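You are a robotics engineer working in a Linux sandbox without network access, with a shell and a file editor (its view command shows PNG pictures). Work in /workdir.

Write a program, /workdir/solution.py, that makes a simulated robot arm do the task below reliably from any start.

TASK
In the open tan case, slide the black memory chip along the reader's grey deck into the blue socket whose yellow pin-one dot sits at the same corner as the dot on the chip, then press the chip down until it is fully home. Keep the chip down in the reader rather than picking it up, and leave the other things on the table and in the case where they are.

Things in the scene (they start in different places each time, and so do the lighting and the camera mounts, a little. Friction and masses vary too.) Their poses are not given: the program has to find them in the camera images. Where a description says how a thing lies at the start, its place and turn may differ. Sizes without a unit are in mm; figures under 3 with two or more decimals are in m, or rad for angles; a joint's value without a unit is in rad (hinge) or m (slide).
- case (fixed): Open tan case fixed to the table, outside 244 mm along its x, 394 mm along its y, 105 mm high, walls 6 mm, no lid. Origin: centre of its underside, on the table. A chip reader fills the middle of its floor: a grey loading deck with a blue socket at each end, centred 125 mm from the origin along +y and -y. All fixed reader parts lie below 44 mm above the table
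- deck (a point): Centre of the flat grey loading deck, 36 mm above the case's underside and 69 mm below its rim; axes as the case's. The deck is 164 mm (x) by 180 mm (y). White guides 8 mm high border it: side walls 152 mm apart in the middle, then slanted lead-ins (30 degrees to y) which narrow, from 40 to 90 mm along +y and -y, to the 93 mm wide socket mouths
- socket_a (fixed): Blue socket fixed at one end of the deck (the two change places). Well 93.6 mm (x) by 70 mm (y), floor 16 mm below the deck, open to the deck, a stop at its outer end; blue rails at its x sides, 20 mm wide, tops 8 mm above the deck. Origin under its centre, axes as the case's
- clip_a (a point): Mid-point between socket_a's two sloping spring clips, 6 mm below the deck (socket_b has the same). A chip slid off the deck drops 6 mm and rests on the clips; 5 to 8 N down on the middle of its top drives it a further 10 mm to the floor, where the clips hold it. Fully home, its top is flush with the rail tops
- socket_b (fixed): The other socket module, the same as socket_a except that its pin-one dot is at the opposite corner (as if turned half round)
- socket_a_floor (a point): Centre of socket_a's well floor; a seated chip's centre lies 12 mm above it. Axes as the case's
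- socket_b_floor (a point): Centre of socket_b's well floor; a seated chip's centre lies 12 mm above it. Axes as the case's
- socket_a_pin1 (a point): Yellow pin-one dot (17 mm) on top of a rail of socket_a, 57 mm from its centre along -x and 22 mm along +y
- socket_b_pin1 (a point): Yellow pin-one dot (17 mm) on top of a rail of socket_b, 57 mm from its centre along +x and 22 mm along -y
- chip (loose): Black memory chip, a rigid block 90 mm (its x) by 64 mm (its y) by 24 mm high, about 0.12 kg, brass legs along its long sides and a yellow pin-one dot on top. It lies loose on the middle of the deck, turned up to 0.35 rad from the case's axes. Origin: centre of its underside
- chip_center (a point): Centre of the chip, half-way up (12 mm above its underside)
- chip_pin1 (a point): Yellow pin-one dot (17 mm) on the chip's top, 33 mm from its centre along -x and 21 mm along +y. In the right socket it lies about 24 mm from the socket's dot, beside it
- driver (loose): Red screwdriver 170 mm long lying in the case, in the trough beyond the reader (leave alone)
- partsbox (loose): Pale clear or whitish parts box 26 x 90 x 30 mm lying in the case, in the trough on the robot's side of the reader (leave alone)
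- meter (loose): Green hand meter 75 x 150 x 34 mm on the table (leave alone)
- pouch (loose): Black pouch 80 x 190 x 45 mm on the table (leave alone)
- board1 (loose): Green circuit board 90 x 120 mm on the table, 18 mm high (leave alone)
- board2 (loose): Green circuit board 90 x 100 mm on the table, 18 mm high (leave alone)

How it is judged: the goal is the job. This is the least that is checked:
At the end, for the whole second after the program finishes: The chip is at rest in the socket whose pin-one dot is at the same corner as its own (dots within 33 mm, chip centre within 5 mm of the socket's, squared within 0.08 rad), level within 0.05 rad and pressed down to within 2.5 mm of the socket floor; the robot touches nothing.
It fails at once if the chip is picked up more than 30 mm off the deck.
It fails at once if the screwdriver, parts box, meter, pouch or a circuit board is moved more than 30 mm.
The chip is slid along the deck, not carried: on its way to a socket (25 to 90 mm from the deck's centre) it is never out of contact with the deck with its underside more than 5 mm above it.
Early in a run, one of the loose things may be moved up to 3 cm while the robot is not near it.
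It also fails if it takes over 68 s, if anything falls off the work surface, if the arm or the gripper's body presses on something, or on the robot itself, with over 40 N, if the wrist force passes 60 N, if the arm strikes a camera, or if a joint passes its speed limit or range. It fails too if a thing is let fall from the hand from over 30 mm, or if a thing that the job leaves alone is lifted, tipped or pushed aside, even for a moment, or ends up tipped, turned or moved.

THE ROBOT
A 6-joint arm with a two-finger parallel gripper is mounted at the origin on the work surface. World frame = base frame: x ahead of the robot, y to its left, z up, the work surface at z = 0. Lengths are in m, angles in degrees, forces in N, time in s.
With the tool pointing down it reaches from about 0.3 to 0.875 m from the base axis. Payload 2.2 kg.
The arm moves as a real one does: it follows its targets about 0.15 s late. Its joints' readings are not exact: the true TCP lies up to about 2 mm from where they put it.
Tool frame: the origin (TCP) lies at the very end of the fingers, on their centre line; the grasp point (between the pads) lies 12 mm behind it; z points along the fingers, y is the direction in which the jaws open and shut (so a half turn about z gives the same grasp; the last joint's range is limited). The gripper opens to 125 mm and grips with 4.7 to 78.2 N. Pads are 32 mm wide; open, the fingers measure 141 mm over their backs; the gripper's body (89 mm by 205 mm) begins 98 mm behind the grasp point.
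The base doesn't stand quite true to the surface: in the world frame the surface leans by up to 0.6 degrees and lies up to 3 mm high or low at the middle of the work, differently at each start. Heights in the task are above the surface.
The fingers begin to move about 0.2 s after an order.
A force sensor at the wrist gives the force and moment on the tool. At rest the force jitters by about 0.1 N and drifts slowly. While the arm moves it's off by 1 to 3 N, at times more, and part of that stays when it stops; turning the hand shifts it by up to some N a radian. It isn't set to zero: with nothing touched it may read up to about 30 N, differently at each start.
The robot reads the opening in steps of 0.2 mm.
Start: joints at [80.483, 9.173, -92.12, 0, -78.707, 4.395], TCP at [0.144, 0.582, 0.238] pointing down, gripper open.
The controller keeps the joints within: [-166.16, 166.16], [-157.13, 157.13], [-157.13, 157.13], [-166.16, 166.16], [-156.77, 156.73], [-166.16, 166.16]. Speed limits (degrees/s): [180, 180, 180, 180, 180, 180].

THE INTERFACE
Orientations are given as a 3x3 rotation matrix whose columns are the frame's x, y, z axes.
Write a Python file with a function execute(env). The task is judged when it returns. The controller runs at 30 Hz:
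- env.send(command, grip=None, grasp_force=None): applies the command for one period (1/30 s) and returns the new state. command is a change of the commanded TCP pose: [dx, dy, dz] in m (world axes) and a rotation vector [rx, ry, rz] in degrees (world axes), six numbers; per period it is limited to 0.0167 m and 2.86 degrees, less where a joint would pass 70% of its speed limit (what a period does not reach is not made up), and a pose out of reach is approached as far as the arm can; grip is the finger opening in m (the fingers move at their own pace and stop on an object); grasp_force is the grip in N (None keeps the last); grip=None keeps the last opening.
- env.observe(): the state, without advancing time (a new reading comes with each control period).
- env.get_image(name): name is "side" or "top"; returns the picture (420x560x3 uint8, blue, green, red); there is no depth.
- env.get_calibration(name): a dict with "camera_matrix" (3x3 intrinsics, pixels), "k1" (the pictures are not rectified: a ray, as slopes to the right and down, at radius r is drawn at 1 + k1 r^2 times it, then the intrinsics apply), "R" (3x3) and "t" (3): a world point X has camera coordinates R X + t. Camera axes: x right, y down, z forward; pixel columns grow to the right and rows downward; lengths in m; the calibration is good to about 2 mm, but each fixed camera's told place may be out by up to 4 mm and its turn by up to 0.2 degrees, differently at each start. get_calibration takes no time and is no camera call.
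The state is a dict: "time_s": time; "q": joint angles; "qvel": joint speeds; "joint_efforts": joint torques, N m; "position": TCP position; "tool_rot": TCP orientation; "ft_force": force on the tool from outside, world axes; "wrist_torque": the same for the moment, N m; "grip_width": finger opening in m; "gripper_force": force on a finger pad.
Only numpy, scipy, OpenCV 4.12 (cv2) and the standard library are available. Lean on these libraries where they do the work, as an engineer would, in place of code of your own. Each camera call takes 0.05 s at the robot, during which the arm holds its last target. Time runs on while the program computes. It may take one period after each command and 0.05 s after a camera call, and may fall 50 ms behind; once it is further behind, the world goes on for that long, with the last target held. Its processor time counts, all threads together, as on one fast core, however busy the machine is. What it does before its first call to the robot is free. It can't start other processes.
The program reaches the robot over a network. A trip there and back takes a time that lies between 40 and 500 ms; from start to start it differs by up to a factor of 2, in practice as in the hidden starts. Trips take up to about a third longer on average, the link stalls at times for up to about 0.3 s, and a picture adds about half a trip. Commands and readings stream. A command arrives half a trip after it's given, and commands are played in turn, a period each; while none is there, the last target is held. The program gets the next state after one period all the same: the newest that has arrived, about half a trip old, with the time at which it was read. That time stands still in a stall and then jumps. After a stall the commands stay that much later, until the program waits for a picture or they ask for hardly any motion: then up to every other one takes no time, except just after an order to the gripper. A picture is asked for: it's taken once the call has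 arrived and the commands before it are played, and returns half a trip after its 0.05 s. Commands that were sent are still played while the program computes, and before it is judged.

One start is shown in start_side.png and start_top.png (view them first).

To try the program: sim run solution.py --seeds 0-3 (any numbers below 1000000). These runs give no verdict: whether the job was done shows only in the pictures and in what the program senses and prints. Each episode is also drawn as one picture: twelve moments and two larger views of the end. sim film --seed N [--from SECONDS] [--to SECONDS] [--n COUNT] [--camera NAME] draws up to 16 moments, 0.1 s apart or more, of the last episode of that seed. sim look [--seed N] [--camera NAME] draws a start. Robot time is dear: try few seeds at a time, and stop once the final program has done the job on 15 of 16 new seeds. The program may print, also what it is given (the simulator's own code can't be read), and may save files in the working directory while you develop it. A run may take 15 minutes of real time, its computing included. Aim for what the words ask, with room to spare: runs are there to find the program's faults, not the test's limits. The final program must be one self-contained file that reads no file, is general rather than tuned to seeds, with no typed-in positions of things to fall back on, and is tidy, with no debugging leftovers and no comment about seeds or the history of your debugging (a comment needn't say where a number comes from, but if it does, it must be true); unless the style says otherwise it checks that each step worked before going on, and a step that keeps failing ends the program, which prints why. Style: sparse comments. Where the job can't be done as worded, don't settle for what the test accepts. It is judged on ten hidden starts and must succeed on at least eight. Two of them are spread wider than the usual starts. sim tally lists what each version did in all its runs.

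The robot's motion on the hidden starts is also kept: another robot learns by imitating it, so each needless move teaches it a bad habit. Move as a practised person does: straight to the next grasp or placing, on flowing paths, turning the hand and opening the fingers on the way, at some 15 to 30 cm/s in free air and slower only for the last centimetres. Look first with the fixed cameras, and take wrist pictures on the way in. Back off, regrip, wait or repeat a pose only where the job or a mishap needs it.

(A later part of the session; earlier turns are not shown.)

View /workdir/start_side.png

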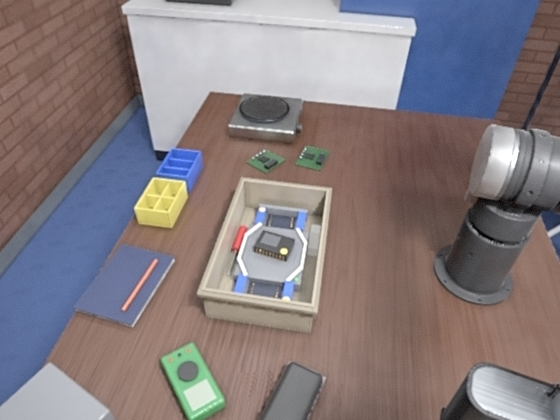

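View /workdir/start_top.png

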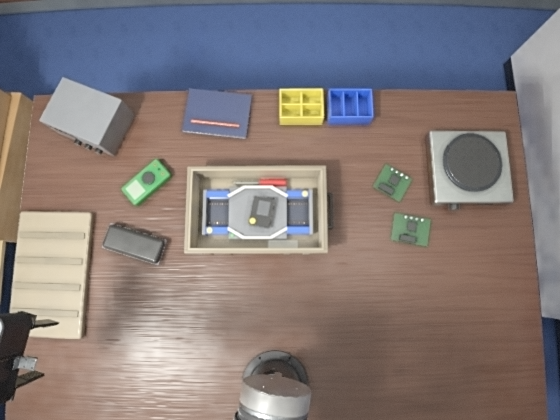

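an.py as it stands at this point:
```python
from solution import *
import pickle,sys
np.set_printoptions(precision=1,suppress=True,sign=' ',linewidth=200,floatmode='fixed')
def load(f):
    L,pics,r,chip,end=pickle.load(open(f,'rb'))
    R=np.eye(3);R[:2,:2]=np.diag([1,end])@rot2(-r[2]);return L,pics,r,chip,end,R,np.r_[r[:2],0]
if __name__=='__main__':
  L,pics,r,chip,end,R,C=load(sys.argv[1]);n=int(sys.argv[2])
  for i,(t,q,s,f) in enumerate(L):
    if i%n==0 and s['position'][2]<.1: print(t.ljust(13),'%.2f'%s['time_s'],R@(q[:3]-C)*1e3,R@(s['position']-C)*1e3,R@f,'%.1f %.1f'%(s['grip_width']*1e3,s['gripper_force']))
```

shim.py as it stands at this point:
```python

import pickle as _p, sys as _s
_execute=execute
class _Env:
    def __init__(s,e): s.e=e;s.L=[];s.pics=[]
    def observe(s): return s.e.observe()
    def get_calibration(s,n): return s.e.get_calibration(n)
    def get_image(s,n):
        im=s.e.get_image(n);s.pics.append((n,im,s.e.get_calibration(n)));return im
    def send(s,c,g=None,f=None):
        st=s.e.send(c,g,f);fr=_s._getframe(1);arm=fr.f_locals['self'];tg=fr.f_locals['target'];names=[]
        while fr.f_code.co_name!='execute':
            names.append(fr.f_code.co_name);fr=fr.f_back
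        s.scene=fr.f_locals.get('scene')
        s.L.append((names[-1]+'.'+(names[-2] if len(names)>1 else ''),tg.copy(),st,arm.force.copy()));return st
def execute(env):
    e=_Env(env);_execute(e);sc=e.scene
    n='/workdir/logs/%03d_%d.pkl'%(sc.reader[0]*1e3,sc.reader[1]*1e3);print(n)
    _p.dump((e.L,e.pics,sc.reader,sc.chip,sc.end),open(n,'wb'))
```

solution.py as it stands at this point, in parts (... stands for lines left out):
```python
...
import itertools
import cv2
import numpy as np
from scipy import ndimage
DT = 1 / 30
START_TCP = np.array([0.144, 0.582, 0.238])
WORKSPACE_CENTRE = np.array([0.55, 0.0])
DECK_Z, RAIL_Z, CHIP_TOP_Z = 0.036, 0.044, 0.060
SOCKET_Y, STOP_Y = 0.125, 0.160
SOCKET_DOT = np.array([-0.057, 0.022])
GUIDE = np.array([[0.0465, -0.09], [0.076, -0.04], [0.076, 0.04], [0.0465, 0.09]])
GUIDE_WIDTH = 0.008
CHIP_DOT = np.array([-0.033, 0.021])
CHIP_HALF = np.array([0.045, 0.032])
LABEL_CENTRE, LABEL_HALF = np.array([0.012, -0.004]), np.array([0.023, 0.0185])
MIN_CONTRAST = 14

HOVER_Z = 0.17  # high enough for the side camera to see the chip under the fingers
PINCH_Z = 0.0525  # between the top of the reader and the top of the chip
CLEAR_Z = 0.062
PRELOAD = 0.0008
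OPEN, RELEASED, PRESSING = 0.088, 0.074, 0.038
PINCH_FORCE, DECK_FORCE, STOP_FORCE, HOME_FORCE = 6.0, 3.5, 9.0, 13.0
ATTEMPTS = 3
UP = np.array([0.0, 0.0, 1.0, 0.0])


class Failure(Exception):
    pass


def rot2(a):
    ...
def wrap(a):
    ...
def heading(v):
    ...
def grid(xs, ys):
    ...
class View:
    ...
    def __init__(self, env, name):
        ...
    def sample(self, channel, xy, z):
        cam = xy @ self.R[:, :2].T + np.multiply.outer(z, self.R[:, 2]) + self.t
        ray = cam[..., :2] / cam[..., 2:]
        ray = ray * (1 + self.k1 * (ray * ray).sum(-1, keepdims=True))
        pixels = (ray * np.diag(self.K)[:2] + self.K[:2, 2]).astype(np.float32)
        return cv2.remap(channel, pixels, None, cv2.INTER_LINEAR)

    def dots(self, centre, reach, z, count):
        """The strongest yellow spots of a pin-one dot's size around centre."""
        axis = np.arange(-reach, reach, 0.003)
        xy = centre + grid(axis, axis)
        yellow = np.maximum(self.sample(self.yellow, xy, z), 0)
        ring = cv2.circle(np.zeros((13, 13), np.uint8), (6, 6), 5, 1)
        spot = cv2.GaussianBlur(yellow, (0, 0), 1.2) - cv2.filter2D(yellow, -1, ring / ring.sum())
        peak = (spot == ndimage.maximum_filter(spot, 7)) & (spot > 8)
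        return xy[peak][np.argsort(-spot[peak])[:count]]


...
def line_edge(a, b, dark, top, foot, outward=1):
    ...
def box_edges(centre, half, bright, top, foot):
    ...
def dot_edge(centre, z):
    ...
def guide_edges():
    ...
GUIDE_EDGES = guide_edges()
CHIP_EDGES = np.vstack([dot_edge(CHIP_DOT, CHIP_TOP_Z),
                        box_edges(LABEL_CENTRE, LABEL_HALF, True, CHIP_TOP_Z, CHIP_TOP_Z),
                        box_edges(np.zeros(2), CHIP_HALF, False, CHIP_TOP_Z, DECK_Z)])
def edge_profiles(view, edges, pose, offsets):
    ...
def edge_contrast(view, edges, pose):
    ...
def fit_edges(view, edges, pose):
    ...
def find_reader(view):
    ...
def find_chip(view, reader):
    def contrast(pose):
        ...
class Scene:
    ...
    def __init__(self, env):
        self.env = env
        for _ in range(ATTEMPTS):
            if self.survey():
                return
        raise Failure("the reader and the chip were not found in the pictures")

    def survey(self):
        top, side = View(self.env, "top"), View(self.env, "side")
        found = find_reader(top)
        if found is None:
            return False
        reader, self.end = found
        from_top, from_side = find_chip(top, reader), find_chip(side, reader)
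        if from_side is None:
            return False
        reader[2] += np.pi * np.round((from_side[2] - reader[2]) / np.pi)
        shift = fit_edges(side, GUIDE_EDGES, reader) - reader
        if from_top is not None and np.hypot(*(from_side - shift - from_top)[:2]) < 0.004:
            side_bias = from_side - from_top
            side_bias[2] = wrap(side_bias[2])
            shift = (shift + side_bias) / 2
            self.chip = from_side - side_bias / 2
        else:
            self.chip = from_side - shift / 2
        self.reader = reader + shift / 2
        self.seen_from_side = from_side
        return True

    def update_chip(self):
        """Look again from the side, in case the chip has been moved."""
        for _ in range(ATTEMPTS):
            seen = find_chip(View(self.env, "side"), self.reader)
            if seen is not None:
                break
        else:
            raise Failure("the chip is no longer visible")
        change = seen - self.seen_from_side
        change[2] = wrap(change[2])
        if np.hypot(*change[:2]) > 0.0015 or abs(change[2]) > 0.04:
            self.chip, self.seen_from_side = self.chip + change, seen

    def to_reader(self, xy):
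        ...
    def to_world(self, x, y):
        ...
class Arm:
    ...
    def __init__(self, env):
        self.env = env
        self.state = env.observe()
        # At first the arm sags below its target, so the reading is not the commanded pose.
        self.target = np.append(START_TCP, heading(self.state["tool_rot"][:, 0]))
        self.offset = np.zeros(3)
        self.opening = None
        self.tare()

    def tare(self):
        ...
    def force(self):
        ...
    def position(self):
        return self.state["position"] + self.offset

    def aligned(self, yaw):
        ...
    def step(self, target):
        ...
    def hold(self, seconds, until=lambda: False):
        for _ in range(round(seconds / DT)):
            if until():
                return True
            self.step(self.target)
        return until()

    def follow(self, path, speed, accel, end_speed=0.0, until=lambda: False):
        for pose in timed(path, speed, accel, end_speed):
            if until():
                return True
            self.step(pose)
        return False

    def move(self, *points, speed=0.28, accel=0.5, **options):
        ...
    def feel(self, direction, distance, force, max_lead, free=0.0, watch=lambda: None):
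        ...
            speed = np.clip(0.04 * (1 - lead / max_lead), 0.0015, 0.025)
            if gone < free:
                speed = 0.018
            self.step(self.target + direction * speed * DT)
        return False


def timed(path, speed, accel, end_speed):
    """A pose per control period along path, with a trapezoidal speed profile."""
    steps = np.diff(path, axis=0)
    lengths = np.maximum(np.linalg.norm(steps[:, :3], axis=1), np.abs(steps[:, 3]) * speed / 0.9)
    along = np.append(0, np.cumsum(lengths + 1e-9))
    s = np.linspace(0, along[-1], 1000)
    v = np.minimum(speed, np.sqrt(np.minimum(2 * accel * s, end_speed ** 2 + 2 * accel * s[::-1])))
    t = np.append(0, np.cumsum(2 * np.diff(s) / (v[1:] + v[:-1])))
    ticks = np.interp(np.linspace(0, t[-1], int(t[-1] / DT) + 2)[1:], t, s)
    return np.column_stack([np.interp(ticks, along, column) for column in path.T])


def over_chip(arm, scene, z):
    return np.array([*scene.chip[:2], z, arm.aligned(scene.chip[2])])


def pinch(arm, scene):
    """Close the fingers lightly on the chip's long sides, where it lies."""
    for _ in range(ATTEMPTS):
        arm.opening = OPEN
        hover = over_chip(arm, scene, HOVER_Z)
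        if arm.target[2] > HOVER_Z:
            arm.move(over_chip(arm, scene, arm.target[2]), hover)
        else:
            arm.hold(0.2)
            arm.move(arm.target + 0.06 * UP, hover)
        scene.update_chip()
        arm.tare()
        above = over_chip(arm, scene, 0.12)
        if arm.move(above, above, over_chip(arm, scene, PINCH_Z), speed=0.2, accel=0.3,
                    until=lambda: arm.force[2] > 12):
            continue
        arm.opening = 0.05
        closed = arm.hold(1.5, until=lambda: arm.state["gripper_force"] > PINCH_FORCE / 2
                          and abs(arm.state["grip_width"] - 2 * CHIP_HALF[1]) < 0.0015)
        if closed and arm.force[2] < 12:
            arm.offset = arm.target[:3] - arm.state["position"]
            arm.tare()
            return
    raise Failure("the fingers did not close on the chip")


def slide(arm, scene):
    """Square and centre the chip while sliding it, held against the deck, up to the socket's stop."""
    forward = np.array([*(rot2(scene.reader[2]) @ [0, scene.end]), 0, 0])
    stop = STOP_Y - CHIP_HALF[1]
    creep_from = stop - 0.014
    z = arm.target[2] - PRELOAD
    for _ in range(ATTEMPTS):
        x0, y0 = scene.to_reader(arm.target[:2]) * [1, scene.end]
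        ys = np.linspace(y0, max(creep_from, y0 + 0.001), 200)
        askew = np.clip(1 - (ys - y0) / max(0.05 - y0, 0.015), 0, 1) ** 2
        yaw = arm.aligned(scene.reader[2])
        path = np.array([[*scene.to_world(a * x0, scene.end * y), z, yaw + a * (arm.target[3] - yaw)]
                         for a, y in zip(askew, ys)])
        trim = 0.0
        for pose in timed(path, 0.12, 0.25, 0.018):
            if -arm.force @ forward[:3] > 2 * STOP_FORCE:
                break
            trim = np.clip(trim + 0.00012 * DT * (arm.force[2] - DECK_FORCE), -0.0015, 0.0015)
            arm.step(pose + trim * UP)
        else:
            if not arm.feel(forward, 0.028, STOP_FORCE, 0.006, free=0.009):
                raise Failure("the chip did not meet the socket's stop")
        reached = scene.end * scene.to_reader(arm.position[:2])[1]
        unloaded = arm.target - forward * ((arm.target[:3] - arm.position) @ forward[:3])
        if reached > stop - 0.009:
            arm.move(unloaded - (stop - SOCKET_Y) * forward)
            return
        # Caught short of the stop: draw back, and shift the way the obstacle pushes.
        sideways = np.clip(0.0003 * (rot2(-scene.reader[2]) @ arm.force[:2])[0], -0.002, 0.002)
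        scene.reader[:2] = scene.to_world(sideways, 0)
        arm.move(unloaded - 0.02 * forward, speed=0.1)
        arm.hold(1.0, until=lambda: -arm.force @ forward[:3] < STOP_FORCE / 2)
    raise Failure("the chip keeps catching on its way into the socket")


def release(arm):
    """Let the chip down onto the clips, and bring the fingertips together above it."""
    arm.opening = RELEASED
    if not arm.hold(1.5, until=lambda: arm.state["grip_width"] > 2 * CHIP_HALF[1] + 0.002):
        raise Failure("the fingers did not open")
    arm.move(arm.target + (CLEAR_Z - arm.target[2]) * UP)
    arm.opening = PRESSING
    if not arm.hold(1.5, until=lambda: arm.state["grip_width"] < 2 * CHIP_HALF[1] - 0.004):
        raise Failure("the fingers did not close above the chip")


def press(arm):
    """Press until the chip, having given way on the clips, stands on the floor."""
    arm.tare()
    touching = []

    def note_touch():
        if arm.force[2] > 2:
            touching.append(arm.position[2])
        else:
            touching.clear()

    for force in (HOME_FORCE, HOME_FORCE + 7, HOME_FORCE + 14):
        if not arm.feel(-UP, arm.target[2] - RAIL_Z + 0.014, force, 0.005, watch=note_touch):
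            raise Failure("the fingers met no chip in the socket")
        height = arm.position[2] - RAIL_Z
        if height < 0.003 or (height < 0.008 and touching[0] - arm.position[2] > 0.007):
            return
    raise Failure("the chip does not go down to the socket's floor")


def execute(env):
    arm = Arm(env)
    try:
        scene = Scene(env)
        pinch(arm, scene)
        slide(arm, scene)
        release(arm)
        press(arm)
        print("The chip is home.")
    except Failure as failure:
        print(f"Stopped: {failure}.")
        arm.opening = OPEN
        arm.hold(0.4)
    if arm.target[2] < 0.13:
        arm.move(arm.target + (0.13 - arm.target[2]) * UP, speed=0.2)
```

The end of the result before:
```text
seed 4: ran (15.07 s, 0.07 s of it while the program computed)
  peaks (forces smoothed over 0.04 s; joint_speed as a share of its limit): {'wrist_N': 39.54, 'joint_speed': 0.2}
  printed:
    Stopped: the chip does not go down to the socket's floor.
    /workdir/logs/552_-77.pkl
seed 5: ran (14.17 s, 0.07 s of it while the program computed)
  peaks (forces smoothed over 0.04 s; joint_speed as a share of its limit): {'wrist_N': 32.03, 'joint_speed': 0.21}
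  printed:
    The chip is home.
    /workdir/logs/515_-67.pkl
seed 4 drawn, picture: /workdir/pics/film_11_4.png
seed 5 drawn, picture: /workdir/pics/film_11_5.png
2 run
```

```bash
cd /workdir; python3 an.py logs/552_-77.pkl 3;  python3 an.py logs/515_-67.pkl 3
```

View /workdir/pics/film_11_4.png

```text
pinch.move    5.11 [  6.7 -21.8  54.0] [  6.2 -22.2  91.1] [-1.3 -1.8 -2.1] 88.1 0.0
pinch.move    5.21 [  6.7 -21.8  52.5] [  6.3 -22.2  77.9] [-0.6 -0.7 -1.2] 88.1 0.0
pinch.hold    5.30 [  6.7 -21.8  52.5] [  6.5 -22.2  68.4] [-0.5 -0.4 -0.9] 88.1 0.0
pinch.hold    5.41 [  6.7 -21.8  52.5] [  6.7 -22.2  60.3] [-1.7 -0.6 -1.2] 88.1 0.0
pinch.hold    5.51 [  6.7 -21.8  52.5] [  6.8 -22.2  55.7] [-0.3 -0.1 -1.7] 88.1 0.0
pinch.hold    5.61 [  6.7 -21.8  52.5] [  6.9 -22.2  53.9] [-0.4 -0.4 -1.2] 88.1 0.0
pinch.hold    5.71 [  6.7 -21.8  52.5] [  7.3 -22.3  53.7] [-0.5 -0.2 -0.5] 86.1 0.0
pinch.hold    5.80 [  6.7 -21.8  52.5] [  7.4 -22.3  53.6] [-0.7 -0.2 -0.5] 66.8 0.0
slide.step    5.91 [  6.6 -21.4  51.7] [  7.4 -22.3  53.6] [-0.2 -0.1  0.6] 64.0 6.0
slide.step    6.01 [  6.2 -19.0  51.7] [  7.4 -22.3  53.6] [-0.3 -0.5  2.0] 64.0 6.0
slide.step    6.11 [  5.4 -14.3  51.6] [  7.4 -22.3  53.6] [-0.3 -0.3  2.9] 64.0 6.0
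slide.step    6.21 [ 4.2 -6.7 51.6] [  7.3 -22.2  53.6] [-0.5 -0.5  4.3] 64.0 6.0
slide.step    6.31 [  2.8   3.5  51.7] [  7.6 -22.1  53.6] [-1.5 -1.2  8.3] 64.0 6.0
slide.step    6.41 [  1.6  15.4  51.8] [  8.1 -20.7  53.5] [-0.7 -3.0 10.5] 64.0 6.0
slide.step    6.51 [  0.7  27.3  51.8] [  8.1 -16.4  53.5] [-0.1 -2.9 10.4] 64.0 6.0
slide.step    6.61 [  0.2  39.2  51.9] [ 7.1 -9.3 53.5] [ 0.5 -4.3 10.1] 64.0 6.0
slide.step    6.71 [  0.0  51.2  52.0] [  5.8   0.5  53.6] [ 0.8 -3.4 10.6] 64.0 6.0
slide.step    6.81 [  0.0  63.1  52.1] [  4.5  11.9  53.6] [ 0.5 -3.9  9.3] 64.0 6.0
slide.step    6.89 [-0.0 75.1 52.2] [  3.6  21.8  53.6] [ 0.5 -4.1  9.4] 64.0 6.0
slide.step    7.00 [-0.0 87.0 52.2] [  2.8  34.8  53.6] [ 2.1 -4.1 10.5] 64.0 6.0
slide.step    7.10 [-0.0 97.5 52.3] [  2.5  46.8  53.7] [ 0.4 -3.5 10.2] 64.0 6.0
slide.step    7.21 [ -0.0 105.5  52.4] [  1.8  59.7  53.7] [ 0.5 -4.0 11.2] 64.0 6.0
slide.step    7.31 [   0.0  111.0   52.5] [  1.8  71.7  53.7] [ 0.5 -5.0 11.9] 64.0 6.0
slide.step    7.41 [   0.0  114.0   52.6] [  2.0  83.5  53.8] [ 0.2 -3.4 10.8] 64.0 6.0
slide.feel    7.51 [ -0.0 115.8  52.6] [  2.0  94.1  53.7] [ 0.5 -4.4 12.3] 64.0 6.0
slide.feel    7.61 [ -0.0 117.6  52.6] [   1.5  102.5   53.4] [ 0.8 -3.2 10.3] 64.0 6.0
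slide.feel    7.71 [ -0.0 119.4  52.6] [   1.2  108.5   53.2] [ 1.0 -4.0  8.7] 64.0 6.0
slide.feel    7.80 [ -0.0 121.2  52.6] [   1.0  111.8   53.1] [ 1.1 -2.5  7.9] 64.0 6.0
slide.feel    7.90 [ -0.0 123.0  52.6] [   0.9  114.0   53.0] [ 1.0 -3.5  7.7] 64.0 6.0
slide.feel    8.00 [ -0.0 123.2  52.6] [   0.8  115.9   53.0] [ 0.5 -3.6  7.0] 64.0 6.0
slide.feel    8.11 [ -0.0 123.3  52.6] [   0.8  117.8   53.0] [ 0.6 -3.0  7.1] 64.0 6.0
slide.feel    8.20 [ -0.0 124.2  52.6] [   0.8  119.4   53.0] [ 0.5 -2.8  7.3] 64.0 6.0
slide.feel    8.31 [ -0.0 125.5  52.6] [   0.8  121.2   52.9] [ 0.7 -3.4  7.4] 64.0 6.0
slide.feel    8.41 [ -0.0 126.8  52.6] [   0.6  122.2   52.7] [ 0.5 -3.3  6.6] 64.0 6.0
slide.feel    8.51 [ -0.0 128.0  52.6] [ -0.5 123.0  51.2] [ 2.3 -1.1 -2.3] 64.0 6.0
slide.feel    8.60 [ -0.0 129.0  52.6] [ -0.5 124.3  51.7] [ 1.3 -1.4 -1.3] 64.0 6.0
slide.feel    8.70 [ -0.0 130.2  52.6] [ -0.5 125.6  52.2] [ 1.9 -1.3 -1.1] 64.0 6.0
slide.feel    8.81 [ -0.0 131.5  52.6] [ -0.4 127.0  52.5] [ 1.5 -1.4 -1.1] 64.0 6.0
slide.feel    8.91 [ -0.0 132.7  52.6] [ -0.5 127.8  52.6] [ 1.2 -0.9 -1.0] 64.0 6.0
slide.feel    9.01 [ -0.0 133.6  52.6] [ -0.5 127.9  52.6] [ 0.9 -5.3 -0.6] 64.0 6.0
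slide.feel    9.10 [ -0.0 134.0  52.6] [ -0.5 128.0  52.7] [ 0.6 -9.0  0.2] 64.0 6.0
slide.move    9.21 [ -0.0 131.6  52.6] [ -0.6 128.0  52.7] [  0.3 -11.6   1.5] 64.0 6.0
slide.move    9.31 [ -0.0 126.5  52.6] [ -0.6 128.1  52.7] [  0.3 -13.1   1.7] 64.2 6.0
release.hold  9.40 [ -0.0 125.4  52.6] [ -0.6 128.4  52.6] [  0.3 -13.0   1.7] 64.8 6.0
release.hold  9.51 [ -0.0 125.4  52.6] [ -0.6 128.0  52.6] [  0.1 -12.7   1.7] 64.0 6.0
release.hold  9.61 [ -0.0 125.4  52.6] [ -0.2 127.9  52.8] [ 0.1 -3.7 -1.1] 64.0 6.0
release.hold  9.71 [ -0.0 125.4  52.6] [   0.2  127.4   53.4] [ 1.1 -1.0 -0.6] 64.0 6.0
release.hold  9.81 [ -0.0 125.4  52.6] [   0.2  126.7   53.4] [ 0.3 -1.4  0.1] 69.9 0.0
release.move  9.91 [ -0.0 125.4  54.7] [   0.4  126.2   53.5] [ 0.8 -0.9  0.5] 73.5 0.0
release.move  10.01 [ -0.0 125.4  59.9] [   0.2  125.9   53.4] [ 0.5 -1.0  0.5] 73.9 0.0
release.move  10.10 [ -0.0 125.4  62.0] [   0.2  125.7   53.4] [ 0.4 -1.1  0.0] 74.1 0.0
release.hold  10.21 [ -0.0 125.4  62.0] [   0.1  125.3   55.0] [ 1.0 -1.0 -0.2] 74.1 0.0
release.hold  10.31 [ -0.0 125.4  62.0] [ -1.1 125.0  58.5] [ 0.0 -1.2 -0.2] 74.1 0.0
release.hold  10.40 [ -0.0 125.4  62.0] [   0.0  125.1   61.4] [ 0.4 -1.2  0.1] 74.1 0.0
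release.hold  10.51 [ -0.0 125.4  62.0] [   0.0  125.0   62.2] [ 0.4 -1.0  0.3] 72.1 0.0
press.feel    10.61 [ -0.0 125.4  61.2] [ -0.2 124.9  62.2] [ 0.0  0.0  0.0] 50.6 0.0
press.feel    10.71 [ -0.0 125.4  58.7] [   0.0  124.9   62.4] [ 0.3  0.2  0.1] 39.6 0.0
press.feel    10.79 [ -0.0 125.4  57.2] [   0.1  124.9   62.4] [ 0.2  0.1 -0.1] 38.2 0.0
press.feel    10.91 [ -0.0 125.4  56.6] [   0.1  124.9   62.3] [ 0.0  0.1 -0.1] 38.0 0.0
press.feel    11.01 [ -0.0 125.4  56.1] [   0.7  125.0   60.7] [ 0.7 -0.1  0.5] 38.0 0.0
press.feel    11.10 [ -0.0 125.4  54.8] [   1.2  125.1   59.4] [ 0.1 -0.3  0.1] 38.0 0.0
press.feel    11.21 [ -0.0 125.4  53.6] [   1.3  125.2   58.6] [ 0.2  0.1  2.1] 38.0 1.1
press.feel    11.31 [ -0.0 125.4  52.7] [   1.2  125.2   57.6] [-0.1  0.1  2.9] 38.0 1.2
press.feel    11.41 [ -0.0 125.4  51.6] [   0.9  125.1   56.1] [-0.4 -0.0  2.6] 38.0 1.3
press.feel    11.50 [ -0.0 125.4  50.3] [   0.7  125.2   54.8] [ 0.7 -0.2  2.6] 38.0 1.4
press.feel    11.61 [ -0.0 125.4  49.0] [   0.7  125.2   53.7] [ 0.4  0.4  2.7] 38.0 2.0
press.feel    11.71 [ -0.0 125.4  48.0] [   0.9  125.1   52.8] [ 0.7 -0.1  4.1] 38.0 2.2
press.feel    11.81 [ -0.0 125.4  46.9] [   0.7  125.1   51.4] [ 0.7  0.2  4.4] 38.0 2.4
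press.feel    11.91 [ -0.0 125.4  45.6] [   0.5  124.9   49.8] [ 0.5  1.0  2.9] 38.0 2.3
press.feel    12.01 [ -0.0 125.4  44.0] [   0.1  124.7   48.6] [ 1.0  0.4  1.2] 38.0 0.0
press.feel    12.11 [ -0.0 125.4  43.0] [   0.2  124.8   48.5] [-0.6 -1.6 11.0] 38.0 5.9
press.feel    12.19 [ -0.0 125.4  42.6] [   0.2  124.8   48.4] [-2.6 -2.4 16.3] 38.0 8.7
press.feel    12.30 [ -0.0 125.4  42.4] [   0.3  124.8   48.3] [-4.5 -3.6 23.9] 38.0 12.8
press.feel    12.41 [ -0.0 125.4  42.2] [   0.3  124.8   48.3] [-5.2 -3.7 25.6] 38.0 15.4
hold.step     12.51 [ -0.0 125.4  42.2] [   0.9  125.0   48.3] [-7.1 -4.5 32.5] 38.0 15.8
hold.step     12.61 [ -0.0 125.4  42.2] [   1.2  125.1   48.3] [-6.0 -3.9 33.0] 38.0 16.6
hold.step     12.69 [ -0.0 125.4  42.2] [   1.2  125.1   48.3] [-6.4 -4.0 33.4] 38.0 16.7
hold.step     12.81 [ -0.0 125.4  42.2] [   1.9  121.6   48.4] [ -5.6 -13.1  36.2] 47.1 18.4
move.follow   12.89 [ -0.0 125.4  44.6] [   2.0  122.0   48.4] [ -6.2 -11.0  37.7] 46.3 18.5
move.follow   13.00 [ -0.0 125.4  51.6] [   1.9  121.7   48.4] [ -6.4 -12.0  37.7] 46.9 18.8
move.follow   13.11 [ -0.0 125.4  63.3] [   1.9  121.4   48.5] [ -5.2 -11.5  33.8] 47.7 13.8
move.follow   13.20 [ -0.0 125.4  79.7] [   0.4  122.3   48.9] [ 3.3 -9.7  3.9] 66.6 0.0
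move.follow   13.30 [ -0.0 125.4  98.5] [ -5.0 122.7  54.9] [-1.8  0.8 -2.0] 85.3 0.0
move.follow   13.41 [ -0.0 125.4 113.3] [ -1.6 124.2  73.8] [-0.6 -0.5 -0.1] 87.7 0.0
move.follow   13.51 [ -0.0 125.4 123.5] [   0.6  123.9   93.1] [ 0.8 -0.9  0.7] 88.1 0.0
pinch.move    4.98 [ 11.4  17.4  65.7] [ 11.1  17.7  92.4] [-1.7  1.5 -0.2] 88.1 0.0
pinch.move    5.09 [ 11.4  17.4  58.4] [ 11.0  17.8  77.8] [-1.3  1.8 -0.4] 88.1 0.0
pinch.move    5.18 [ 11.4  17.4  54.0] [ 11.3  17.8  68.4] [ 0.4  1.5  0.9] 88.1 0.0
pinch.move    5.28 [ 11.4  17.4  52.5] [ 11.5  17.8  60.8] [-0.9  1.0  0.8] 88.1 0.0
pinch.hold    5.38 [ 11.4  17.4  52.5] [ 11.5  17.8  56.0] [-0.7  1.4 -0.0] 88.1 0.0
pinch.hold    5.48 [ 11.4  17.4  52.5] [ 11.7  17.8  54.0] [-0.9  0.8 -0.2] 88.1 0.0
pinch.hold    5.58 [ 11.4  17.4  52.5] [ 12.1  17.8  53.7] [-0.4  0.6  0.3] 86.9 0.0
pinch.hold    5.68 [ 11.4  17.4  52.5] [ 12.1  17.8  53.6] [-0.8  0.6  0.4] 66.8 0.0
slide.step    5.78 [ 11.1  17.8  51.7] [ 12.1  17.8  53.6] [ 0.3 -0.0  0.7] 64.0 6.0
slide.step    5.88 [  9.6  20.2  51.7] [ 12.1  17.8  53.6] [ 0.2 -0.2  2.0] 64.0 6.0
slide.step    5.98 [  6.9  24.6  51.7] [ 12.1  17.8  53.6] [-0.8  0.3  6.4] 64.0 6.0
slide.step    6.09 [  3.7  31.5  51.7] [ 12.0  18.7  53.4] [ 0.8 -2.3  8.9] 64.0 6.0
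slide.step    6.18 [  0.9  41.0  51.8] [ 10.2  22.5  53.4] [ 1.1 -1.7  8.0] 64.0 6.0
slide.step    6.28 [  0.0  52.6  51.8] [  7.1  28.7  53.5] [ 0.8 -2.2  8.1] 64.0 6.0
slide.step    6.38 [  0.0  64.4  51.9] [  4.2  37.6  53.5] [ 0.8 -2.7  8.0] 64.0 6.0
slide.step    6.48 [  0.0  76.1  52.0] [  2.8  48.6  53.6] [ 0.4 -1.7  8.1] 64.0 6.0
slide.step    6.59 [-0.0 87.8 52.0] [  1.5  60.6  53.5] [ 0.4 -2.5  8.6] 64.0 6.0
slide.step    6.68 [  0.0  98.0  52.1] [  1.5  71.6  53.5] [ 1.2 -1.0 10.2] 64.0 6.0
slide.step    6.78 [   0.0  105.7   52.2] [  1.7  83.2  53.6] [ 0.2 -3.8 10.4] 64.0 6.0
slide.step    6.88 [ -0.0 111.0  52.3] [  1.9  93.6  53.6] [ 0.7 -1.1  8.9] 64.0 6.0
slide.step    6.98 [   0.0  114.0   52.3] [   1.6  102.0   53.3] [ 0.4 -1.2  7.4] 64.0 6.0
slide.feel    7.08 [   0.0  115.8   52.3] [   1.4  108.0   53.1] [ 0.2 -1.1  7.4] 64.0 6.0
slide.feel    7.17 [   0.0  117.6   52.3] [   1.2  111.3   52.9] [-0.6 -1.0  6.9] 64.0 6.0
slide.feel    7.29 [   0.0  119.4   52.3] [   1.1  114.0   52.9] [ 0.1 -1.8  7.3] 64.0 6.0
slide.feel    7.38 [   0.0  121.2   52.3] [   1.0  115.6   52.9] [-0.0 -1.3  6.8] 64.0 6.0
slide.feel    7.49 [   0.0  123.0   52.3] [   1.0  117.5   52.9] [ 0.2 -1.8  6.6] 64.0 6.0
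slide.feel    7.58 [   0.0  123.4   52.3] [   1.0  119.2   52.8] [-0.0 -1.5  6.3] 64.0 6.0
slide.feel    7.68 [   0.0  124.5   52.3] [   0.9  120.8   52.7] [ 0.0 -1.0  6.1] 64.0 6.0
slide.feel    7.78 [   0.0  125.7   52.3] [   0.9  122.0   52.6] [ 0.0 -1.1  5.6] 64.0 6.0
slide.feel    7.88 [   0.0  127.0   52.3] [ -1.4 123.2  50.9] [-0.5  0.3 -1.5] 64.0 6.0
slide.feel    7.98 [   0.0  128.2   52.3] [ -0.7 125.0  51.5] [ 0.3 -0.0 -1.4] 64.0 6.0
slide.feel    8.08 [   0.0  129.8   52.3] [ -0.3 126.7  52.1] [ 0.3  0.7 -1.1] 64.0 6.0
slide.feel    8.10 [   0.0  131.3   52.3] [ -0.2 127.0  52.2] [ 0.0  0.4 -1.1] 64.0 6.0
slide.feel    8.28 [   0.0  132.1   52.3] [ -0.0 127.8  52.5] [ 0.7 -4.7 -1.4] 64.0 6.0
slide.feel    8.38 [   0.0  132.8   52.3] [   0.1  127.9   52.6] [ 1.1 -6.5 -1.3] 64.0 6.0
slide.feel    8.48 [   0.0  133.2   52.3] [   0.1  128.0   52.8] [ 1.2 -8.3 -0.4] 64.0 6.0
slide.move    8.57 [   0.0  130.8   52.3] [   0.2  128.0   53.0] [ 1.1 -9.9  0.6] 64.0 6.0
slide.move    8.68 [   0.0  125.6   52.3] [   0.1  128.1   53.1] [  1.0 -11.2   1.4] 64.2 6.0
release.hold  8.78 [   0.0  124.6   52.3] [   0.1  128.3   53.1] [  1.1 -11.3   1.6] 64.2 6.0
release.hold  8.89 [   0.0  124.6   52.3] [   0.1  128.1   52.9] [ 0.2 -9.0  1.4] 64.0 6.0
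release.hold  8.98 [   0.0  124.6   52.3] [   0.2  127.9   52.8] [-0.5 -1.2 -1.1] 64.0 6.0
release.hold  9.08 [   0.0  124.6   52.3] [   0.5  127.1   53.1] [-0.1  0.2 -1.2] 64.0 6.0
release.move  9.18 [   0.0  124.6   52.5] [   0.5  126.5   53.2] [-0.3  0.5  0.2] 71.1 0.0
release.move  9.28 [   0.0  124.6   56.1] [   0.4  126.1   53.1] [ 0.0  0.3  0.2] 73.7 0.0
release.move  9.28 [   0.0  124.6   61.0] [   0.4  126.1   53.1] [-0.1  0.3  0.1] 73.7 0.0
release.hold  9.49 [   0.0  124.6   62.0] [   0.4  125.6   53.7] [-0.4  0.3 -0.4] 74.1 0.0
release.hold  9.58 [   0.0  124.6   62.0] [ -0.4 125.2  55.9] [ 0.4  0.4 -0.3] 74.1 0.0
release.hold  9.68 [   0.0  124.6   62.0] [ -1.0 124.9  59.4] [-0.1 -0.1  0.3] 74.1 0.0
release.hold  9.79 [   0.0  124.6   62.0] [   0.4  125.1   62.0] [ 0.5  0.3  0.9] 74.1 0.0
release.hold  9.88 [   0.0  124.6   62.0] [ -0.0 125.0  62.1] [-0.2  0.3  0.2] 69.5 0.0
press.feel    9.99 [   0.0  124.6   61.2] [ -0.1 125.0  62.2] [ 0.0  0.0  0.0] 44.3 0.0
press.feel    10.08 [   0.0  124.6   58.7] [   0.1  125.0   62.4] [ 0.2 -0.1 -0.1] 39.0 0.0
press.feel    10.17 [   0.0  124.6   57.2] [   0.1  125.0   62.4] [ 0.1  0.2 -0.0] 38.2 0.0
press.feel    10.28 [   0.0  124.6   56.6] [   0.2  125.0   62.4] [ 0.1 -0.1 -0.1] 38.0 0.0
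press.feel    10.38 [   0.0  124.6   56.1] [   0.7  125.1   61.0] [-0.2  0.4  0.3] 38.0 0.0
press.feel    10.48 [   0.0  124.6   54.9] [   1.3  125.3   59.4] [-0.3  0.4 -0.1] 38.0 0.0
press.feel    10.58 [   0.0  124.6   53.6] [   1.0  125.2   58.2] [-0.0  0.3  0.1] 38.0 0.0
press.feel    10.68 [   0.0  124.6   52.4] [   0.7  125.1   57.3] [-0.2  0.3 -0.2] 38.0 0.0
press.feel    10.78 [   0.0  124.6   51.3] [   0.6  125.1   55.9] [ 0.4  0.3  0.2] 38.0 0.0
press.feel    10.88 [   0.0  124.6   50.1] [   0.6  125.1   54.8] [ 0.1  0.5  1.4] 38.0 0.9
press.feel    10.98 [   0.0  124.6   49.0] [   0.8  125.1   53.7] [-0.0 -0.0  2.2] 38.0 1.1
press.feel    11.08 [   0.0  124.6   47.8] [   0.7  125.1   52.5] [-0.0  0.3  3.5] 38.0 1.5
press.feel    11.18 [   0.0  124.6   46.6] [   0.6  125.0   51.3] [ 0.1  0.2  3.3] 38.0 1.8
press.feel    11.28 [   0.0  124.6   45.4] [   0.6  125.0   50.2] [-0.2  0.3  4.0] 38.0 2.0
press.feel    11.38 [   0.0  124.6   44.3] [   0.6  125.0   48.9] [ 0.1  0.1  4.4] 38.0 2.2
press.feel    11.48 [   0.0  124.6   43.1] [   0.6  125.0   47.7] [-0.4  0.3  4.9] 38.0 2.4
press.feel    11.58 [   0.0  124.6   41.8] [   0.3  125.0   46.2] [ 0.0  0.0  4.2] 38.0 2.3
press.feel    11.68 [   0.0  124.6   40.4] [   0.4  124.9   45.2] [-0.4  0.6  8.3] 38.0 3.0
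press.feel    11.77 [   0.0  124.6   39.6] [   0.4  124.9   45.2] [-1.9 -0.2 12.2] 38.0 6.3
move.follow   11.89 [   0.0  124.6   40.5] [   0.5  124.9   45.1] [-4.4 -0.6 19.6] 38.0 11.3
move.follow   11.97 [   0.0  124.6   46.1] [   1.4  125.0   45.1] [-5.7 -1.1 26.0] 38.0 13.2
move.follow   12.07 [   0.0  124.6   56.6] [   1.6  125.0   45.0] [-6.2 -1.5 30.9] 38.0 15.9
move.follow   12.18 [   0.0  124.6   72.0] [   1.6  125.0   45.0] [-6.4 -1.4 31.8] 38.0 14.1
move.follow   12.28 [   0.0  124.6   91.3] [   0.6  124.9   45.3] [ 1.8 -0.2  5.9] 38.0 0.0
move.follow   12.38 [   0.0  124.6  108.2] [ -4.6 123.5  51.2] [-1.3 -0.1 -1.9] 38.0 0.0
move.follow   12.48 [   0.0  124.6  120.3] [ -1.8 124.4  67.7] [-0.1 -0.3 -1.3] 38.0 0.0
move.follow   12.59 [   0.0  124.6  127.6] [   0.1  124.9   88.6] [ 0.4 -0.5 -1.0] 38.0 0.0
```

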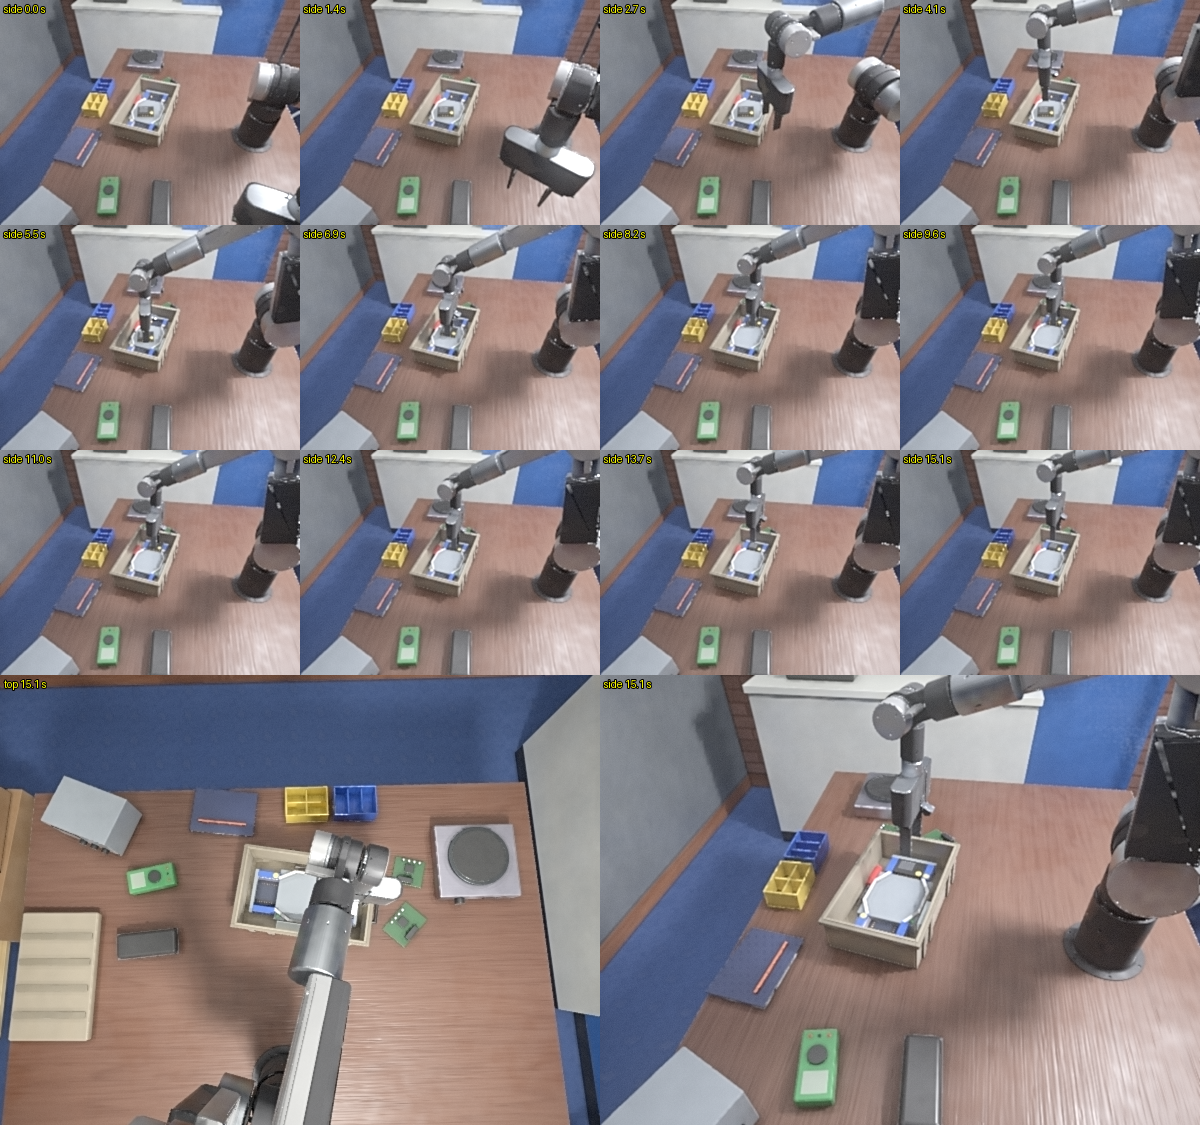

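```bash
cd /workdir; python3 - <<'E'
s=open('solution.py').read()
def rep(a,b):
    global s
    assert s.count(a)==1,a
    s=s.replace(a,b)
rep("PINCH_Z = 0.0525","PINCH_Z = 0.051")
rep("PRELOAD = 0.0008\nOPEN, RELEASED, PRESSING = 0.088, 0.074, 0.038\nPINCH_FORCE, DECK_FORCE, STOP_FORCE, HOME_FORCE = 6.0, 3.5, 9.0, 13.0",
"PRELOAD = 0.0008\nOPEN, PINCHING, RELEASED, PRESSING = 0.088, 0.050, 0.074, 0.038\nPINCH_FORCE, DECK_FORCE, STOP_FORCE, HOME_FORCE = 7.5, 4.0, 10.0, 12.0")
rep("""        self.reader = reader + shift / 2
""","""        self.reader = reader + shift / 2
        # The views disagree partly through the table's height, partly through calibration.
        parallax = side.slope(reader[:2]) - top.slope(reader[:2])
        self.height = np.clip(0.5 * (shift[:2] @ parallax) / (parallax @ parallax), -0.003, 0.003)
""")
rep("""    def dots(self""","""    def slope(self, xy):
        \"\"\"How far a point of the reader seems to shift for each unit that it stands higher.\"\"\"
        return (xy - self.eye[:2]) / (self.eye[2] - RAIL_Z)

    def dots(self""")
rep("""        for _ in range(ATTEMPTS):
            seen = find_chip(View(self.env, "side"), self.reader)
            if seen is not None:
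                break
        else:
            raise Failure("the chip is no longer visible")
""","""        seen = find_chip(View(self.env, "side"), self.reader)
        if seen is None:
            return
""")
rep("        self.offset = np.zeros(3)\n","")
rep("""        return self.state["position"] + self.offset
""","""        return np.asarray(self.state["position"])

    @property
    def squeeze_gap(self):
        \"\"\"The finger opening less the chip's width.\"\"\"
        return self.state["grip_width"] - 2 * CHIP_HALF[1]

    def lead(self, direction):
        return (self.target[:3] - self.position) @ direction[:3]
""".replace("squeeze_gap","slack"))
a=s.index("    def feel(");b=s.index("def timed(")
s=s[:a]+'''    def feel(self, direction, distance, max_lead, until, free=0.0):
        """Advance until the condition holds; False if distance is used up first.

        Beyond the free distance the target stays within about max_lead of the last
        reading, which bounds the contact force however late the readings come.
        """
        start = self.target
        while (gone := (self.target - start) @ direction) < distance:
            if until():
                return True
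            speed = np.clip(0.04 * (1 - self.lead(direction) / max_lead), 0.0015, CREEP)
            self.step(self.target + direction * (CREEP if gone < free else speed) * DT)
        return False


'''+s[b:]
rep("ATTEMPTS = 3\n","CREEP = 0.02\nATTEMPTS = 3\n")
a=s.index("def over_chip(")
s=s[:a]+'''def over_chip(arm, scene, z):
    return np.array([*scene.chip[:2], z, arm.aligned(scene.chip[2])])


def pinch(arm, scene):
    """Close the fingers lightly on the chip's long sides, where it lies."""
    arm.opening = OPEN
    arm.move(over_chip(arm, scene, arm.target[2]), over_chip(arm, scene, HOVER_Z))
    for attempt in range(ATTEMPTS):
        if attempt:
            arm.opening = OPEN
            arm.hold(0.2)
            arm.rise(HOVER_Z)
        scene.update_chip()
        arm.tare()
        above, low = over_chip(arm, scene, 0.12), over_chip(arm, scene, PINCH_Z + scene.height)
        if arm.move(above, above, low, speed=0.2, accel=0.3, until=lambda: arm.force[2] > 10):
            continue
        arm.opening = PINCHING
        arm.hold(2.0, until=lambda: arm.force[2] > 10 or arm.slack < -0.002 or arm.holding)
        if arm.holding and arm.force[2] < 10:
            return
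    raise Failure("the fingers did not close on the chip")


def slide_path(arm, scene, to_y, z):
    """Along the deck, squared and centred before the lead-ins narrow."""
    x0, y0 = scene.to_reader(arm.target[:2]) * [1, scene.end]
    ys = np.linspace(y0, max(to_y, y0 + 0.001), 200)
    askew = np.clip(1 - (ys - y0) / max(0.05 - y0, 0.015), 0, 1) ** 2
    yaw = arm.aligned(scene.reader[2])
    return np.array([[*scene.to_world(a * x0, scene.end * y), z, yaw + a * (arm.target[3] - yaw)]
                     for a, y in zip(askew, ys)])


def slide(arm, scene):
    """Slide the chip, held down on the deck, until it meets the socket's stop."""
    forward = np.array([*(rot2(scene.reader[2]) @ [0, scene.end]), 0, 0])
    stop_y = STOP_Y - CHIP_HALF[1]
    z = arm.position[2] - PRELOAD
    arm.tare()

    def blocked(force=STOP_FORCE):
        return -arm.force @ forward[:3] > force or arm.slack > 0.002

    for _ in range(ATTEMPTS):
        trim = 0.0
        for pose in timed(slide_path(arm, scene, stop_y - 0.012, z), 0.12, 0.25, CREEP):
            if blocked(1.3 * STOP_FORCE):
                break
            trim = np.clip(trim + 0.0002 * DT * (arm.force[2] - DECK_FORCE), -0.0015, 0.0015)
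            arm.step(pose + trim * UP)
        else:
            if not arm.feel(forward, 0.032, 0.008, blocked, free=0.012):
                raise Failure("the chip did not meet the socket's stop")
        if arm.slack < -0.002:
            raise Failure("the chip slipped out of the fingers")
        unloaded = arm.target - forward * arm.lead(forward)
        if scene.end * scene.to_reader(arm.position[:2])[1] > stop_y - 0.007:
            return unloaded - 0.001 * forward
        # Caught short of the stop: draw back, and shift the way the obstacle pushes.
        sideways = np.clip(0.0003 * (rot2(-scene.reader[2]) @ arm.force[:2])[0], -0.002, 0.002)
        scene.reader[:2] = scene.to_world(sideways, 0)
        arm.move(unloaded - 0.02 * forward, speed=0.1)
        arm.hold(1.5, until=lambda: not blocked(STOP_FORCE / 2))
    raise Failure("the chip keeps catching on its way into the socket")


def release(arm, scene, over_socket):
    """Leave the chip on the clips, and bring the fingertips together above it."""
    arm.opening = RELEASED
    arm.move(over_socket)
    arm.rise(CLEAR_Z + scene.height)
    if not arm.hold(2.0, until=lambda: arm.slack > 0.004):
        raise Failure("the fingers did not open")
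    arm.opening = PRESSING
    if not arm.hold(2.0, until=lambda: arm.slack < -0.003):
        raise Failure("the fingers did not close above the chip")


def press(arm, scene):
    """Press until the chip, having given way on the clips, stands on the floor."""
    home_z = RAIL_Z + scene.height
    loaded_heights = set()
    arm.tare()

    def resisted(force):
        if arm.force[2] > 1.5:
            loaded_heights.add(round(arm.position[2] * 1000))
        return arm.force[2] > force

    for force in (HOME_FORCE, 2 * HOME_FORCE):
        if not arm.feel(-UP, arm.target[2] - home_z + 0.014, 0.0045, lambda: resisted(force)):
            raise Failure("the fingers met no chip in the socket")
        proud, stroke_mm = arm.position[2] - home_z, len(loaded_heights)
        if proud < 0.002 or (proud < 0.007 and stroke_mm >= 7):
            return
    raise Failure("the chip does not go down to the socket's floor")


def execute(env):
    arm = Arm(env)
    try:
        scene = Scene(env)
        pinch(arm, scene)
        over_socket = slide(arm, scene)
        release(arm, scene, over_socket)
        press(arm, scene)
        print("The chip is home.")
    except Failure as failure:
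        print(f"Stopped: {failure}.")
        if arm.opening == PINCHING:
            arm.opening = RELEASED
            arm.hold(0.3)
    if arm.target[2] < RETREAT_Z:
        arm.rise(RETREAT_Z)
'''
rep("CLEAR_Z = 0.062\n","CLEAR_Z, RETREAT_Z = 0.062, 0.13\n")
rep("""    def lead(self""","""    @property
    def holding(self):
        return self.state["gripper_force"] > PINCH_FORCE / 2 and abs(self.slack) < 0.0015

    def lead(self""")
a=s.index("    def follow(");b=s.index("    def feel(")
s=s[:a]+'''    def move(self, *points, speed=0.28, accel=0.5, until=lambda: False):
        """Follow the Bezier curve with these control points; True if the condition cut it short."""
        u = np.linspace(0, 1, 100)[:, None]
        curve = [self.target, *points]
        while len(curve) > 1:
            curve = [a + u * (b - a) for a, b in itertools.pairwise(curve)]
        for pose in timed(curve[0], speed, accel):
            if until():
                return True
            self.step(pose)
        return False

    def rise(self, z):
        self.move(self.target + (z - self.target[2]) * UP)

'''+s[b:]
rep("def timed(path, speed, accel, end_speed):","def timed(path, speed, accel, end_speed=0.0):")
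rep("speed / 0.9)","speed / TURN_RATE)")
rep("CREEP = 0.02\n","CREEP, TURN_RATE = 0.02, 0.9\n")
open('solution.py','w').write(s)
E
sed -i 's/sc.chip,sc.end),open/sc.chip,sc.end),open/; s/;print(n)/;print(n,"h %.1f"%(sc.height*1e3))/' shim.py
cat > summ.py <<'E'
from an import *
class E:
    def __init__(s,p):s.p=p
    def get_image(s,n):return s.p[1]
    def get_calibration(s,n):return s.p[2]
for f in sys.argv[1:]:
    L,pics,r,chip,end,R,C=load(f)
    V=[View(E(p),p[0]) for p in pics];ch=[find_chip(v,r) for v in V]
    con=[round(float(edge_contrast(v,CHIP_EDGES,c))) if c is not None else None for v,c in zip(V,ch)]
    d=ch[-1]-ch[1]
    T=np.array([l[0] for l in L]);P=np.array([R@(l[2]['position']-C) for l in L])*1e3;F=np.array([R@l[3] for l in L]);t=np.array([l[2]['time_s'] for l in L])
    sl=np.char.startswith(T,'slide');mid=sl&(P[:,1]>25)&(P[:,1]<115);pr=np.char.startswith(T,'press');
    on=pr&(F[:,2]>1.5)
    print(f[5:-4].ljust(8),'end %2d'%end,'chip',R[:2,:2]@(chip-r)[:2]*1e3,'%.2f'%wrap(chip[2]-r[2]),con,'moved',d[:2]*1e3,'%.2f'%wrap(d[2]),'side-top',(ch[1]-ch[0])[:2]*1e3)
    print('     Fz %.1f..%.1f |Fx| %.1f drag %.1f'%(F[mid,2].min(),F[mid,2].max(),abs(F[sl&(P[:,1]>25),0]).max(),-F[mid,1].min()),'pinch z %.1f'%P[sl][0,2],'stop',P[sl][-1],'touch %.1f floor %.1f'%(P[on,2].max(),P[pr][-1,2]),'t',np.array([t[sl][0],t[sl][-1],t[pr][0],t[pr][-1]]))
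E
rm logs/*; cat solution.py shim.py > dev.py; sim run dev.py --seeds 10-13; python3 summ.py logs/*
```

```text
seed 10: ran (27.01 s, 0.08 s of it while the program computed)
  peaks (forces smoothed over 0.04 s; joint_speed as a share of its limit): {'wrist_N': 14.49, 'joint_speed': 0.36}
  printed:
    Stopped: the chip did not meet the socket's stop.
    /workdir/logs/579_-59.pkl h -0.8
seed 11: ran (12.87 s, 0.05 s of it while the program computed)
  peaks (forces smoothed over 0.04 s; joint_speed as a share of its limit): {'wrist_N': 26.31, 'joint_speed': 0.26}
  printed:
    Stopped: the chip slipped out of the fingers.
    /workdir/logs/495_-13.pkl h 3.0
seed 12: stopped at 1.07 s: the program stopped with an error, or used up its computing time (1.07 s, 0.14 s of it while the program computed)
  peaks (forces smoothed over 0.04 s; joint_speed as a share of its limit): {'wrist_N': 0.11, 'joint_speed': 0.0}
  printed:
    Traceback (most recent call last):
      File "/workdir/dev.py", line 467, in execute
        e=_Env(env);_execute(e);sc=e.scene
                                   ^^^^^^^
    AttributeError: '_Env' object has no attribute 'scene'. Did you mean: 'send'?
    Stopped: the reader and the chip were not found in the pictures.
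seed 13: ran (14.03 s, 0.11 s of it while the program computed)
  peaks (forces smoothed over 0.04 s; joint_speed as a share of its limit): {'wrist_N': 22.67, 'joint_speed': 0.17}
  printed:
    The chip is home.
    /workdir/logs/572_114.pkl h 2.5
seed 10 drawn, picture: /workdir/pics/film_15_10.png
seed 11 drawn, picture: /workdir/pics/film_15_11.png
seed 13 drawn, picture: /workdir/pics/film_15_13.png
4 run
495_-13  end  1 chip [ 1.7  2.0] 0.10 [24, 25, 25] moved [ 0.1 -0.1] 0.01 side-top [ 9.7  2.6]
Traceback (most recent call last):
  File "/workdir/summ.py", line 15, in <module>
    print('     Fz %.1f..%.1f |Fx| %.1f drag %.1f'%(F[mid,2].min(),F[mid,2].max(),abs(F[sl&(P[:,1]>25),0]).max(),-F[mid,1].min()),'pinch z %.1f'%P[sl][0,2],'stop',P[sl][-1],'touch %.1f floor %.1f'%(P[on,2].max(),P[pr][-1,2]),'t',np.array([t[sl][0],t[sl][-1],t[pr][0],t[pr][-1]]))
                                                                                                                                                                                                      ~~~~~~~~~~~^^
ValueError: zero-size array to reduction operation maximum which has no identity
```

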